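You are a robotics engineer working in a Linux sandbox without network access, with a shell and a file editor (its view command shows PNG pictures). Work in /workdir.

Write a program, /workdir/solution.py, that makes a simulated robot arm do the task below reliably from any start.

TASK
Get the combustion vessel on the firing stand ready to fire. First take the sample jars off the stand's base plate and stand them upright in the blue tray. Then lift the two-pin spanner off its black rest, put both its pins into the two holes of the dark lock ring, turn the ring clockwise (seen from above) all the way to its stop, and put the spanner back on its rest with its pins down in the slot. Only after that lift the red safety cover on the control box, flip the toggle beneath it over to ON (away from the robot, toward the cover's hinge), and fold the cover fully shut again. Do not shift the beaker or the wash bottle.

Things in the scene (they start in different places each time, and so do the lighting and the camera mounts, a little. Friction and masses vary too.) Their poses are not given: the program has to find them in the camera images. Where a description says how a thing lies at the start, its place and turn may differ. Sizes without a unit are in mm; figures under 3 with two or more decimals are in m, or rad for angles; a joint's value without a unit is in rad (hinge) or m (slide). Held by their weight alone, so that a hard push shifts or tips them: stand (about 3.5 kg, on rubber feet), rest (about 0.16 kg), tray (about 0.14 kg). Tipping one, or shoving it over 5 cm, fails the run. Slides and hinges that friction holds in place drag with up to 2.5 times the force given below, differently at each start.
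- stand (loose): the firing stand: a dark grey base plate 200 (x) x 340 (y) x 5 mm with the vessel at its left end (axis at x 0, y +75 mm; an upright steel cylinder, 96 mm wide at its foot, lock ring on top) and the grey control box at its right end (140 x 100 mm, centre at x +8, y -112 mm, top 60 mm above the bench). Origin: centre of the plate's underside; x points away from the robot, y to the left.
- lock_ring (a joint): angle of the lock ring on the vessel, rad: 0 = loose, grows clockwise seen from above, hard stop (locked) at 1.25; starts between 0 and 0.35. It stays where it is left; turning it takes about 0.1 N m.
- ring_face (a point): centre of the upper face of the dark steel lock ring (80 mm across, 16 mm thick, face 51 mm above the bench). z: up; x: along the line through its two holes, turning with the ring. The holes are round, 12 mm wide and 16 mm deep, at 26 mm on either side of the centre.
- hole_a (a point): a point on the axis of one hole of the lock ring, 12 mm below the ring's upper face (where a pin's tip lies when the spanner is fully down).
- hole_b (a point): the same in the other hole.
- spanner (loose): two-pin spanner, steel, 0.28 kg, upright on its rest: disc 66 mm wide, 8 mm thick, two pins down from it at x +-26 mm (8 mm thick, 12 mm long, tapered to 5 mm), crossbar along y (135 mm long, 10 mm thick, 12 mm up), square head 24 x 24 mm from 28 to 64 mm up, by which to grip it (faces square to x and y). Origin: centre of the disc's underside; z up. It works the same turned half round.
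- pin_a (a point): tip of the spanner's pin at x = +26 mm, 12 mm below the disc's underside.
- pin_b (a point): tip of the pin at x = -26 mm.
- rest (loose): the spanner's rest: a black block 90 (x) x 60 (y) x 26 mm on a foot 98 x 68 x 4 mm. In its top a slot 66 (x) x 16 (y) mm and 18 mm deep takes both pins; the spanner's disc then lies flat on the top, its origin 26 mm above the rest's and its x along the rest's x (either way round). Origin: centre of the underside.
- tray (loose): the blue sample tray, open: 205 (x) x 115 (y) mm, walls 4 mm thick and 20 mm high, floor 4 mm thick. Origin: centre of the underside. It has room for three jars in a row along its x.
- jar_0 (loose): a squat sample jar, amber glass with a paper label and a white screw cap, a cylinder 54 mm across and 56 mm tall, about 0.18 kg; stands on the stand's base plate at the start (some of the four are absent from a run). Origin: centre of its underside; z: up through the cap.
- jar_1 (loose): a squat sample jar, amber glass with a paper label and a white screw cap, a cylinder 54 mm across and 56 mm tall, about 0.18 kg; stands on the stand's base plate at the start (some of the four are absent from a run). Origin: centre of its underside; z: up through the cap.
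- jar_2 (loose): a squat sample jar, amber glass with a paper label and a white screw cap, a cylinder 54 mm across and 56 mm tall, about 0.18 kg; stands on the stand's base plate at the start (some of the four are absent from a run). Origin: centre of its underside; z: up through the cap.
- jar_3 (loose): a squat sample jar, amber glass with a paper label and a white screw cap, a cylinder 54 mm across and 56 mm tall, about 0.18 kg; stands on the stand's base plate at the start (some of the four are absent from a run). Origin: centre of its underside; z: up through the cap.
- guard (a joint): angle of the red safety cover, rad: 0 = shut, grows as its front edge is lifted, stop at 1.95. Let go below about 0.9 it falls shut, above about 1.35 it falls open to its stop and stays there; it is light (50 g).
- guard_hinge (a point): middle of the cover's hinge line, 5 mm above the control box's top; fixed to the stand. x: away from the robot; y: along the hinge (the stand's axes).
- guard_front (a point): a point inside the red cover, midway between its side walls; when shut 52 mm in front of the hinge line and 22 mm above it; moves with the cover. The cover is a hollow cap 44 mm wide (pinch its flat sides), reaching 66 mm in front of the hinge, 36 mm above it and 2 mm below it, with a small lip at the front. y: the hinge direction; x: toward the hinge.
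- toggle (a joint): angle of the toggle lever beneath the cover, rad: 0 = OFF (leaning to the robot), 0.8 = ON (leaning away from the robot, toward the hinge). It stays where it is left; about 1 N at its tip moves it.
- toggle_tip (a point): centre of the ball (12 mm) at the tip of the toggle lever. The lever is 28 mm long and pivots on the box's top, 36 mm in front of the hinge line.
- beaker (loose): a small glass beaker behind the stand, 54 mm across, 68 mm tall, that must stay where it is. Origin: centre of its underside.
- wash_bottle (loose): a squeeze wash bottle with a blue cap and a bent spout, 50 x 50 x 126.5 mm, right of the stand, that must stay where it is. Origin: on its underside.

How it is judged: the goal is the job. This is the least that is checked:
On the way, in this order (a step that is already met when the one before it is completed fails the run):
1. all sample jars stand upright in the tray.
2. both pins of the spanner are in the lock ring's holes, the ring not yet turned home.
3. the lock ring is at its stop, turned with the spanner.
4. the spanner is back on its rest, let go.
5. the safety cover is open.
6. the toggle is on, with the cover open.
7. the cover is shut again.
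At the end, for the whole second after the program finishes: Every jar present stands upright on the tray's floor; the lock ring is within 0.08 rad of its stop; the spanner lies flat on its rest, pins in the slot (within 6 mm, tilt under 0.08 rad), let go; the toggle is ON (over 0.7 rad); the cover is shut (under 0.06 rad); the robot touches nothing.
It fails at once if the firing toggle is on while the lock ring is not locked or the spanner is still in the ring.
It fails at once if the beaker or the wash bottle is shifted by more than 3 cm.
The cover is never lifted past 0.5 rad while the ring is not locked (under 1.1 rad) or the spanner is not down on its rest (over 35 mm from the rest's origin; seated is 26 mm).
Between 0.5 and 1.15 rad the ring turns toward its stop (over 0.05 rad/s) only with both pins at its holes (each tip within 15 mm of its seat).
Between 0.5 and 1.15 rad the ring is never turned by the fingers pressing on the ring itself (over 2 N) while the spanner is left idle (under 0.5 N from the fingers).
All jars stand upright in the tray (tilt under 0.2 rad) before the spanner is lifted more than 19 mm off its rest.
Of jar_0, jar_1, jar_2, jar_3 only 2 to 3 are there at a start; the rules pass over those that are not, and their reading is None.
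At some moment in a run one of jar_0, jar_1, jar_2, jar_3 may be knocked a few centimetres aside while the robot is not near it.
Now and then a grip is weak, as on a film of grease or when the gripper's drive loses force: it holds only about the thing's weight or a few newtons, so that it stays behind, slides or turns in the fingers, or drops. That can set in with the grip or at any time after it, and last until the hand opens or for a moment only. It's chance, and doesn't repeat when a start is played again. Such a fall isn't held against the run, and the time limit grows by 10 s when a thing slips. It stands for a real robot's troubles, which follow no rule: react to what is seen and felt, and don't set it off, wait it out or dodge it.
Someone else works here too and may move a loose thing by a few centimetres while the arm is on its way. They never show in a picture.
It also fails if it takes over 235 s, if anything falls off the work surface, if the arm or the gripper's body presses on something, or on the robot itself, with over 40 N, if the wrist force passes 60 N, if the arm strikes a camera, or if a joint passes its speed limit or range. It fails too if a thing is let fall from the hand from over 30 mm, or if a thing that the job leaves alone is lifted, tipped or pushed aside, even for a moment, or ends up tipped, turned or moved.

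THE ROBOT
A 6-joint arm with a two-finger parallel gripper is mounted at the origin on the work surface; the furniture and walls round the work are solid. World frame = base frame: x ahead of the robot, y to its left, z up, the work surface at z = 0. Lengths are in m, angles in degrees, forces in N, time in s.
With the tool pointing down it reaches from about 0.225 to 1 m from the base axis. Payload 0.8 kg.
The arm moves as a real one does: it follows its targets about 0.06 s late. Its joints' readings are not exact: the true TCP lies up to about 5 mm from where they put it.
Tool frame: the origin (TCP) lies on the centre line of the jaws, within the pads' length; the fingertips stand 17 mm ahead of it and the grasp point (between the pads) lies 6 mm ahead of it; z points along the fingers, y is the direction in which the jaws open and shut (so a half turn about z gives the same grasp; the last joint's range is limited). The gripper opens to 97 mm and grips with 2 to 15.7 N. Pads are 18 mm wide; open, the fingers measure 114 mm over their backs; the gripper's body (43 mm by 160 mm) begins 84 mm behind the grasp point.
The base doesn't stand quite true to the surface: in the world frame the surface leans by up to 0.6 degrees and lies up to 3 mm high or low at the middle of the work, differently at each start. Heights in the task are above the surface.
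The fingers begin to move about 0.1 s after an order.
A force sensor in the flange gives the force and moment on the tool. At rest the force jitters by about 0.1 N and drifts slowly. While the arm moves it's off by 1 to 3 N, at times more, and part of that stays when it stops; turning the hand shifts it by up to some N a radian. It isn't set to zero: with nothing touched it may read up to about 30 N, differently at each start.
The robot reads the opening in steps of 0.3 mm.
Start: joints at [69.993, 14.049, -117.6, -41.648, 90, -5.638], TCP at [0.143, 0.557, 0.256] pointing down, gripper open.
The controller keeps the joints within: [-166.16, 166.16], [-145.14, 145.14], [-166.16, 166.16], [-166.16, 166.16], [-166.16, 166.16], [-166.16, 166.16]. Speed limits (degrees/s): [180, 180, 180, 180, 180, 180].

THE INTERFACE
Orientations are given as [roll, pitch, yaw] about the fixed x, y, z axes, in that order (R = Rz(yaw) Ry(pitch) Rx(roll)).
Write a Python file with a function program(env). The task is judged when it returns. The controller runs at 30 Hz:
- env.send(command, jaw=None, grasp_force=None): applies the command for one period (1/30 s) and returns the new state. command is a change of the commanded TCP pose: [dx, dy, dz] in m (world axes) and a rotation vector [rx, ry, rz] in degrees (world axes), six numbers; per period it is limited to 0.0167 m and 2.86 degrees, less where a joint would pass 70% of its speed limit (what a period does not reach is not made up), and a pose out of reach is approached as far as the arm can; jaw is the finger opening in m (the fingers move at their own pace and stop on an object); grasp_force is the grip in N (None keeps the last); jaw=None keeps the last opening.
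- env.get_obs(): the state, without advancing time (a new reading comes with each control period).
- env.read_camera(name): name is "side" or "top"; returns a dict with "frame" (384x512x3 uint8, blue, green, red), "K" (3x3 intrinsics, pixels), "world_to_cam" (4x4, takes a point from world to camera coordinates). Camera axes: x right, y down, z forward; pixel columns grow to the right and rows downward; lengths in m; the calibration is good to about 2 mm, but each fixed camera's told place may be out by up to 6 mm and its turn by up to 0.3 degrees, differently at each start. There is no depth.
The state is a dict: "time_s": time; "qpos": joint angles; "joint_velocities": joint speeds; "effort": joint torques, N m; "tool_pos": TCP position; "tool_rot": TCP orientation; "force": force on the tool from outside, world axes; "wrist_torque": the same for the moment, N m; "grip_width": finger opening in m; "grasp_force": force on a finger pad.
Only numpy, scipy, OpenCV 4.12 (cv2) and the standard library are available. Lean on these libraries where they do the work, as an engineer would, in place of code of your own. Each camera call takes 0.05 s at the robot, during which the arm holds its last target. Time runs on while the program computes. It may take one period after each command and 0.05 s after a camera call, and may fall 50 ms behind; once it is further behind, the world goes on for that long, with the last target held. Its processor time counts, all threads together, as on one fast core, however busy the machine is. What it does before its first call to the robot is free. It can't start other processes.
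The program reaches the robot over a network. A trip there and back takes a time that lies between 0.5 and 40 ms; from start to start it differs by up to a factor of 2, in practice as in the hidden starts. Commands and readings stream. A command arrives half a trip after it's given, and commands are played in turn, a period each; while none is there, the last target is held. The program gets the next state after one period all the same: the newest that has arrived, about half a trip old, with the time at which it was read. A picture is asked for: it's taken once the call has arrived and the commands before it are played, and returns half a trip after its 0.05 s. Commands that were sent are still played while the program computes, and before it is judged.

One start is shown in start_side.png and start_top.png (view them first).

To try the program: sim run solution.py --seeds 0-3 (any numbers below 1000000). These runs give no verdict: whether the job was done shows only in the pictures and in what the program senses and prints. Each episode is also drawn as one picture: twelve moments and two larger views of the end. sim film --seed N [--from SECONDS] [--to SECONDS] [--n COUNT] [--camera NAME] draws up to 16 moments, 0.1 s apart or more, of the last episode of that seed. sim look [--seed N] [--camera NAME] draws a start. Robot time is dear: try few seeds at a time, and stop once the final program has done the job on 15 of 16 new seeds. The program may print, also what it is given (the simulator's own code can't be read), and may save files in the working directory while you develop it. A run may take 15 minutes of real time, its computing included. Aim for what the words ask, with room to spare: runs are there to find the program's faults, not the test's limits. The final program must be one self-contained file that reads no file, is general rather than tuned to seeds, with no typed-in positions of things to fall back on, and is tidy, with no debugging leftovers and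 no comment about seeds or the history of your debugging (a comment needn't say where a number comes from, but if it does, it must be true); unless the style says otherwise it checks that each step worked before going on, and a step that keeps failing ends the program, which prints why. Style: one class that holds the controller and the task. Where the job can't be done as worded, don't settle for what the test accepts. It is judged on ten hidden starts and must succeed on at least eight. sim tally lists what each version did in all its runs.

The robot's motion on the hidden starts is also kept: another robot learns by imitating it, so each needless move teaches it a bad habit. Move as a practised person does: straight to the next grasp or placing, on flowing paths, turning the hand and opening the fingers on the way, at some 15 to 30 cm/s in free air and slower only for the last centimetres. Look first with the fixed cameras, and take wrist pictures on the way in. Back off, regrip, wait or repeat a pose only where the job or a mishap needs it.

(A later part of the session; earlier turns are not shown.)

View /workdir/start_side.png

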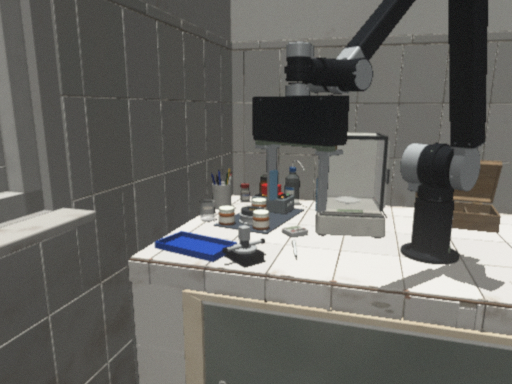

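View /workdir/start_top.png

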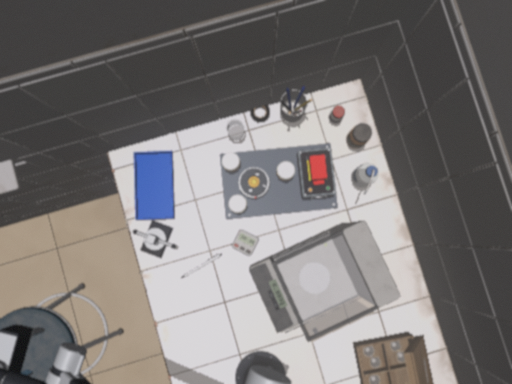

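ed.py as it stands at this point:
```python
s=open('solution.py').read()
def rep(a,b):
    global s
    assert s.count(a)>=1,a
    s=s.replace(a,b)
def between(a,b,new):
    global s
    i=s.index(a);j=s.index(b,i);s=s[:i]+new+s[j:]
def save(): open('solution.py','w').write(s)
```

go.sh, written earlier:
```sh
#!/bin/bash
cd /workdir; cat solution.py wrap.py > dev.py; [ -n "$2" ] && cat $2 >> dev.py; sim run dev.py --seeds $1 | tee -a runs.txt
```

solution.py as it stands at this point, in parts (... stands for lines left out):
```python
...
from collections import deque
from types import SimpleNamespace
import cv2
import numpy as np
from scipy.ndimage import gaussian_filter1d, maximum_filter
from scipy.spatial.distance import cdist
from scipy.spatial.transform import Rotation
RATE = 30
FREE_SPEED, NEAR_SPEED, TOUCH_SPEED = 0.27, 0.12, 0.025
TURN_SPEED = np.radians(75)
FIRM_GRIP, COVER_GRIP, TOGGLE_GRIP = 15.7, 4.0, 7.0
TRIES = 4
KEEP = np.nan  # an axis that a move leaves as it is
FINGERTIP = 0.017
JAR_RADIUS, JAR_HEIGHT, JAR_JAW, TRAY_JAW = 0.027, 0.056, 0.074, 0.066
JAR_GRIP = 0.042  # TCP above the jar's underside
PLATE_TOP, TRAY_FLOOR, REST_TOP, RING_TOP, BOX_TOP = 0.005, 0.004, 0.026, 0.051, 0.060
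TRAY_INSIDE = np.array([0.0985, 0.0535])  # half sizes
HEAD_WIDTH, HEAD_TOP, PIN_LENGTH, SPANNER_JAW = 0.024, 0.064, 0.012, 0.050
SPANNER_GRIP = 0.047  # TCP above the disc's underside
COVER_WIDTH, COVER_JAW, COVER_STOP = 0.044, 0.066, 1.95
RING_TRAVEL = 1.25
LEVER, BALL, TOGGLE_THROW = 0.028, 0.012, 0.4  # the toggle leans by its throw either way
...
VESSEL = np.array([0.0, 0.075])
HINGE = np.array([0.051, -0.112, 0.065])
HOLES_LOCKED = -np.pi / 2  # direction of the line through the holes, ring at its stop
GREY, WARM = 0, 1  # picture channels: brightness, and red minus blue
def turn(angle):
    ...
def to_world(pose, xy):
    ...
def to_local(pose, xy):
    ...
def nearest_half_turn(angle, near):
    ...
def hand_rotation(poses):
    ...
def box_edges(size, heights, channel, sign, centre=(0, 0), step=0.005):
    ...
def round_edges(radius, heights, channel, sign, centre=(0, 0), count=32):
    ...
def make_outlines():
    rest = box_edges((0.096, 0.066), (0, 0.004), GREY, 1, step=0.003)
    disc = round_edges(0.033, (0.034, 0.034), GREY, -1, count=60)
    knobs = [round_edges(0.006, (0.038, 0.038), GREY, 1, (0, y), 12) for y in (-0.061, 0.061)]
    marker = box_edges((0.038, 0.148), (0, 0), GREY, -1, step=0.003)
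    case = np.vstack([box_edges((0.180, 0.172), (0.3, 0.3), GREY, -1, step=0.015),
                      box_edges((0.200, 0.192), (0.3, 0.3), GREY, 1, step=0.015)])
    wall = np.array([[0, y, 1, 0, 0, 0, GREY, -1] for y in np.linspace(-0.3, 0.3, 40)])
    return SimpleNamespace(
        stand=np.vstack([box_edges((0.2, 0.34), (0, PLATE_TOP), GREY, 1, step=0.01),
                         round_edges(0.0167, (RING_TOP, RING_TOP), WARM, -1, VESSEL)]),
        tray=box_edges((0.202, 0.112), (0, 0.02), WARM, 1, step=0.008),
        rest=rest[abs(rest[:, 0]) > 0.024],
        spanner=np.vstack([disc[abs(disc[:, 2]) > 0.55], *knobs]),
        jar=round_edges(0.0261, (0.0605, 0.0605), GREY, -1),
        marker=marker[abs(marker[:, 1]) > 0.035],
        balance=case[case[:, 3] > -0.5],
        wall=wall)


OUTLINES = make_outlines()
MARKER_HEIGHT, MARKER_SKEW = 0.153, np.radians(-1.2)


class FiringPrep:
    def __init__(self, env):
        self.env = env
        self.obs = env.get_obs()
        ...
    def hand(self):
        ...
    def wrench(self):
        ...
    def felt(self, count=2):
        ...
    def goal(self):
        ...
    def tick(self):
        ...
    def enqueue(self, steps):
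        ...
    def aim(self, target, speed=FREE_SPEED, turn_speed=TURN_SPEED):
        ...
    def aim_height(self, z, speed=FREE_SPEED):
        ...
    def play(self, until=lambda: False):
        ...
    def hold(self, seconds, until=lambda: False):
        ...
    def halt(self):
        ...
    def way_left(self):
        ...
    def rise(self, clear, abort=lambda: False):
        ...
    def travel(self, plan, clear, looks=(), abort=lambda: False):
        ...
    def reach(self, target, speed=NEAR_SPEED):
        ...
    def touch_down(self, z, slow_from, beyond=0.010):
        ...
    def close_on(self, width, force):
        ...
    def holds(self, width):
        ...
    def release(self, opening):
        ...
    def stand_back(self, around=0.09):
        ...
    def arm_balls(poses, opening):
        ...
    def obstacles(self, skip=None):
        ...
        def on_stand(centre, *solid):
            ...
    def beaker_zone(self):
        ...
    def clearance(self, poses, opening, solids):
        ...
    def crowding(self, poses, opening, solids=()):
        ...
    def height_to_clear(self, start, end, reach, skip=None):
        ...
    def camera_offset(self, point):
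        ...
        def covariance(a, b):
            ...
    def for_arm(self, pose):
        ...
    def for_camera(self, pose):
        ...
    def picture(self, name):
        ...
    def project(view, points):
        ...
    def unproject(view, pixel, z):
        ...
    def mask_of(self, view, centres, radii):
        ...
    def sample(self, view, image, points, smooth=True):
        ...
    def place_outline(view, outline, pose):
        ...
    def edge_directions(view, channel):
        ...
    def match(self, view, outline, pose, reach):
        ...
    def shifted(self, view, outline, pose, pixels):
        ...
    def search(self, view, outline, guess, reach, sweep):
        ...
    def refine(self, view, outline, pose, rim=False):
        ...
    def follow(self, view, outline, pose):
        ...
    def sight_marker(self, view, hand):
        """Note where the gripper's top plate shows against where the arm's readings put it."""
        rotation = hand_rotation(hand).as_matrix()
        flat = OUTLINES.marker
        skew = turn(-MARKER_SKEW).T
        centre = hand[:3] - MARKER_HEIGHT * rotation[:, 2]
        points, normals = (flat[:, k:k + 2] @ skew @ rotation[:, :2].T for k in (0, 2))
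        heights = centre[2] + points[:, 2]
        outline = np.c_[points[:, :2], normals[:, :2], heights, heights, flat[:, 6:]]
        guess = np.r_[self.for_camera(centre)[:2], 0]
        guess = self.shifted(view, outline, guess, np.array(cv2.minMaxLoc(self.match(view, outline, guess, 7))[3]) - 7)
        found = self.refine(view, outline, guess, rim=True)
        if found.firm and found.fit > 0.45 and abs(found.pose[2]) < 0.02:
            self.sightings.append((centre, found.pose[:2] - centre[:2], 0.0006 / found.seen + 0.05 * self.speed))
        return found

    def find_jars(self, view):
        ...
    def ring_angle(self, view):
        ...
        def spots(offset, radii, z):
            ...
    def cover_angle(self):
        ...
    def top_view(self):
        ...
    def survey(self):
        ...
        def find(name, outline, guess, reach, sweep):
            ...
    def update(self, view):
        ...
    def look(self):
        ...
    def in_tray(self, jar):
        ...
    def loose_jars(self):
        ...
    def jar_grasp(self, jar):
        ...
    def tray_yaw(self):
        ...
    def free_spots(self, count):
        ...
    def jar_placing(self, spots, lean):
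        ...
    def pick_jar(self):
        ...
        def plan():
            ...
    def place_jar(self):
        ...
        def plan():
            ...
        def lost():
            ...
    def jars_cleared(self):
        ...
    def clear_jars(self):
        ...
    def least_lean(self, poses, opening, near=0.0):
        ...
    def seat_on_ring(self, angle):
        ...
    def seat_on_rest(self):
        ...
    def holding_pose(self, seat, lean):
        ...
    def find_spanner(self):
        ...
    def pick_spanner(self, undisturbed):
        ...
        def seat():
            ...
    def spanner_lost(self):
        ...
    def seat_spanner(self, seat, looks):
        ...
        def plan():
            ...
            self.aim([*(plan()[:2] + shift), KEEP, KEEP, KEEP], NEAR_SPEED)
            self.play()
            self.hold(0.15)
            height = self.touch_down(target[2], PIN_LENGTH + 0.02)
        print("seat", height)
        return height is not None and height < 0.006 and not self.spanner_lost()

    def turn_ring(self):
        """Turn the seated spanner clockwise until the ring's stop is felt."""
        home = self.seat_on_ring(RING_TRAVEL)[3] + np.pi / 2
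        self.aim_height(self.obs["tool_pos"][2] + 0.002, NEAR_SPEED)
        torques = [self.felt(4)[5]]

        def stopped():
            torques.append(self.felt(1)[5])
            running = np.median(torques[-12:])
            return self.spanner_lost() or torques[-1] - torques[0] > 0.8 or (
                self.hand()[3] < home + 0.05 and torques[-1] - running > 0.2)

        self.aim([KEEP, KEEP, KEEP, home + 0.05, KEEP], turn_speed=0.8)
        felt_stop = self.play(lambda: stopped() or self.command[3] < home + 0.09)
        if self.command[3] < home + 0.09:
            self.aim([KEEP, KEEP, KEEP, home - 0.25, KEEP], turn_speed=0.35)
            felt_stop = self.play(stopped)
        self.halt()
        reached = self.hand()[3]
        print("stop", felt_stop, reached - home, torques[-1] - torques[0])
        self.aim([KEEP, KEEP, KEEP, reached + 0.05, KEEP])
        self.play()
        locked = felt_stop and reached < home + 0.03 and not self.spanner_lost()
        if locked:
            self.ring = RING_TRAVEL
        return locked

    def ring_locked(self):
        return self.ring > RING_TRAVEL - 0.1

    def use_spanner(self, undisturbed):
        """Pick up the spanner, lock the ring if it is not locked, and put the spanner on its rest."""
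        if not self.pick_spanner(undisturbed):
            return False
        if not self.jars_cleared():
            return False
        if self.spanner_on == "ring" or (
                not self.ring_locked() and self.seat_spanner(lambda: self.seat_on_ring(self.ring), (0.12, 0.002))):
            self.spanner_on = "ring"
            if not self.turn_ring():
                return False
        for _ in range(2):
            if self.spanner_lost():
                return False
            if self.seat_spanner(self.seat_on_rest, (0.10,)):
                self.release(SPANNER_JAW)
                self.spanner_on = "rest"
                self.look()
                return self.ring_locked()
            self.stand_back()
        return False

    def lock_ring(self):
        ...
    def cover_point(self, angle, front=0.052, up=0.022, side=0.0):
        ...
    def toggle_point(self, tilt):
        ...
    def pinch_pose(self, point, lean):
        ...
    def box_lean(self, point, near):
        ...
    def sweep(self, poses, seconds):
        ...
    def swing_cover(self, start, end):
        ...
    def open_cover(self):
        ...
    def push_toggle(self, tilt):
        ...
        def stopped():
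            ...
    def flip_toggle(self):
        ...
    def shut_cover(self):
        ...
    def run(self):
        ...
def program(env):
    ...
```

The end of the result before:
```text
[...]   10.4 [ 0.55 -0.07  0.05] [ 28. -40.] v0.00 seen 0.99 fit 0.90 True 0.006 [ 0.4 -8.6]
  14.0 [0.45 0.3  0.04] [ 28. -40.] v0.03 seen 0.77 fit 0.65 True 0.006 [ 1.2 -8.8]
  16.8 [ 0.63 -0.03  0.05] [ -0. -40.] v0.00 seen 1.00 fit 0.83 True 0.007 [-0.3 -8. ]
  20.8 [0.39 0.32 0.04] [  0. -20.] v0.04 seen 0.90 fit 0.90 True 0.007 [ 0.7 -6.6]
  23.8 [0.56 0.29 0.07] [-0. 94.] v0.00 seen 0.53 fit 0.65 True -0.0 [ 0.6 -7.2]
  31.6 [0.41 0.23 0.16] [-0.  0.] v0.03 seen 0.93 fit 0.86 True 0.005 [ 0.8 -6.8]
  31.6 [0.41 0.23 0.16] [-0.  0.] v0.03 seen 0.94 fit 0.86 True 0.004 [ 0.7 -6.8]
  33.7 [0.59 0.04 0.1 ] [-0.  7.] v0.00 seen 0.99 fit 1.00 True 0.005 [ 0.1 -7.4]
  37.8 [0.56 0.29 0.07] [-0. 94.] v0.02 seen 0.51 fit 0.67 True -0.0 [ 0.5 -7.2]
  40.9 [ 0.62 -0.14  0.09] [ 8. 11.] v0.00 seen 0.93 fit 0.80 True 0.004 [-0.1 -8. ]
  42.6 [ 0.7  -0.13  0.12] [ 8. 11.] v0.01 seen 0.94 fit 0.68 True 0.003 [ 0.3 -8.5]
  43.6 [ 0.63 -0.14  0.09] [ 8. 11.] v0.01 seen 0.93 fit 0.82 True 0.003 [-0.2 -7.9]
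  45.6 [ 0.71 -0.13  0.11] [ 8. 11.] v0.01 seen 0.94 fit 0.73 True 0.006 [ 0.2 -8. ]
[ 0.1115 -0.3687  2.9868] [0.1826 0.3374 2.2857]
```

```bash
cd /workdir; python3 - <<'E'
from ed import *
rep("np.radians(-1.2)","np.radians(-1.0)")
rep("box_edges((0.038, 0.148)","box_edges((0.0382, 0.1473)")
rep("""        if found.firm and found.fit > 0.45 and abs(found.pose[2]) < 0.02:
            self.sightings.append((centre, found.pose[:2] - centre[:2], 0.0006 / found.seen + 0.05 * self.speed))
        return found
""","""        share = found.seen * found.fit
        if found.firm and share > 0.28 and abs(found.pose[2]) < 0.012:
            self.sightings.append((centre, found.pose[:2] - centre[:2], 0.0005 / share + 0.04 * self.speed))
""")
rep("(0.12, 0.002))","(0.12,))")
between("    def turn_ring","    def ring_locked",'''    def turn_ring(self):
        """Turn the seated spanner clockwise; True if the ring's stop is felt where it should be."""
        home = self.seat_on_ring(RING_TRAVEL)[3] + np.pi / 2
        self.aim_height(self.obs["tool_pos"][2] + 0.003, NEAR_SPEED)
        idle = self.felt(4)[5]

        def jammed():
            return self.spanner_lost() or self.felt(1)[5] - idle > 0.8

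        self.aim([KEEP, KEEP, KEEP, min(home + 0.05, self.command[3]), KEEP], turn_speed=0.8)
        self.play(lambda: jammed() or self.command[3] < home + 0.1)
        self.aim([KEEP, KEEP, KEEP, home - 0.3, KEEP], turn_speed=0.35)
        self.play(lambda: jammed() or self.hand()[3] < home + 0.02)
        # The pins have play in the holes, so the stop comes a little past home. It shows as
        # a rise in torque, or as the square head prying the fingers apart.
        running, width = self.felt(6)[5], self.obs["grip_width"]
        felt_stop = self.play(lambda: jammed() or self.felt(1)[5] - running > 0.18
                              or self.obs["grip_width"] > width + 0.001)
        self.halt()
        reached = self.hand()[3]
        print("stop", felt_stop, reached - home, running - idle, self.felt(1)[5] - running)
        self.aim([KEEP, KEEP, KEEP, reached + 0.05, KEEP])
        self.play()
        locked = felt_stop and reached < home and not self.spanner_lost()
        if locked:
            self.ring = RING_TRAVEL
        return locked

''')
rep("RING_TRAVEL - 0.1\n","RING_TRAVEL - 0.07\n")
save()
E
time ./go.sh 4-11 | grep -v drawn
```

```text
seed 4: ran (37.14 s, 0.32 s of it while the program computed)
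  peaks (forces smoothed over 0.04 s; joint_speed as a share of its limit): {'wrist_N': 13.6, 'joint_speed': 0.44}
  printed:
    seat 0.0004821456487456577
    stop True -0.09096457765650823 0.2472308801013499 0.35202221305481024
    seat -3.3489268559394603e-06
    toggle True 0.023806915569535885
    log 219822581
seed 5: ran (34.87 s, 0.23 s of it while the program computed)
  peaks (forces smoothed over 0.04 s; joint_speed as a share of its limit): {'wrist_N': 14.58, 'joint_speed': 0.42}
  printed:
    seat -0.0016557199911115261
    stop True -0.11002128768747843 -0.5949304535034726 0.20384466867388998
    seat 0.00011317519589171265
    toggle True 0.02411305033082865
    log 219823107
seed 6: ran (40.49 s, 0.66 s of it while the program computed)
  peaks (forces smoothed over 0.04 s; joint_speed as a share of its limit): {'wrist_N': 12.05, 'joint_speed': 0.31}; upsets: ['jar_1 knocked at 18.6 s']
  printed:
    seat -0.0015215470065338271
    stop True -0.08824118776792766 -0.34696046131997754 0.25337591504839585
    seat 0.0005337021096066402
    toggle True 0.024315103942401998
    log 219822436
seed 7: ran (34.58 s, 0.27 s of it while the program computed)
  peaks (forces smoothed over 0.04 s; joint_speed as a share of its limit): {'wrist_N': 12.81, 'joint_speed': 0.37}; upsets: ['jar_0 knocked at 26.1 s']
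  printed:
    seat -2.3328780213688338e-05
    stop True -0.07814300097146587 -0.04542185060986112 0.18627112556253217
    seat -2.9062141884375614e-05
    toggle True 0.024197686862856678
    log 219822403
seed 8: ran (45.26 s, 0.48 s of it while the program computed)
  peaks (forces smoothed over 0.04 s; joint_speed as a share of its limit): {'wrist_N': 16.3, 'joint_speed': 0.44}; upsets: ['tray was moved 16 mm at 1.6 s', 'jar_3 knocked at 14.3 s']
  printed:
    seat 0.0002769123052850375
    stop True -0.09675725032520122 0.16426131929755414 0.25798462663830773
    seat 0.00021746331057881374
    toggle True 0.024124354310374633
    log 219907028
seed 9: ran (40.83 s, 0.48 s of it while the program computed)
  peaks (forces smoothed over 0.04 s; joint_speed as a share of its limit): {'wrist_N': 14.37, 'joint_speed': 0.46}; upsets: ['tray was moved 22 mm at 2.2 s', 'jar_3 knocked at 33.8 s']
  printed:
    seat -6.500567550860037e-06
    stop True -0.09998895011095921 0.36459408580754415 0.2244403455946305
    seat 0.0007400574598476206
    toggle True 0.02482816852325155
    log 219923866
seed 10: ran (42.27 s, 0.47 s of it while the program computed)
  peaks (forces smoothed over 0.04 s; joint_speed as a share of its limit): {'wrist_N': 13.72, 'joint_speed': 0.44}; upsets: ['jar_1 knocked at 14.0 s']
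  printed:
    seat -0.0008367617669031019
    stop True -0.11695087802482163 -0.9710776182905769 0.21354623401085246
    seat 0.0015839005588048488
    toggle True 0.02387056946363209
    log 219925942
seed 11: ran (43.9 s, 0.42 s of it while the program computed)
  peaks (forces smoothed over 0.04 s; joint_speed as a share of its limit): {'wrist_N': 20.31, 'joint_speed': 0.43}; upsets: ['jar_3 knocked at 21.5 s']
  printed:
    seat 0.001227884614733124
    stop True -0.08912287846653122 0.19944168161815007 0.2101845167920912
    seat 0.0008648426117786184
    toggle True 0.024119051401835716
    log 219925862
8 run

real	5m10.282s
user	0m0.053s
sys	0m0.026s
```

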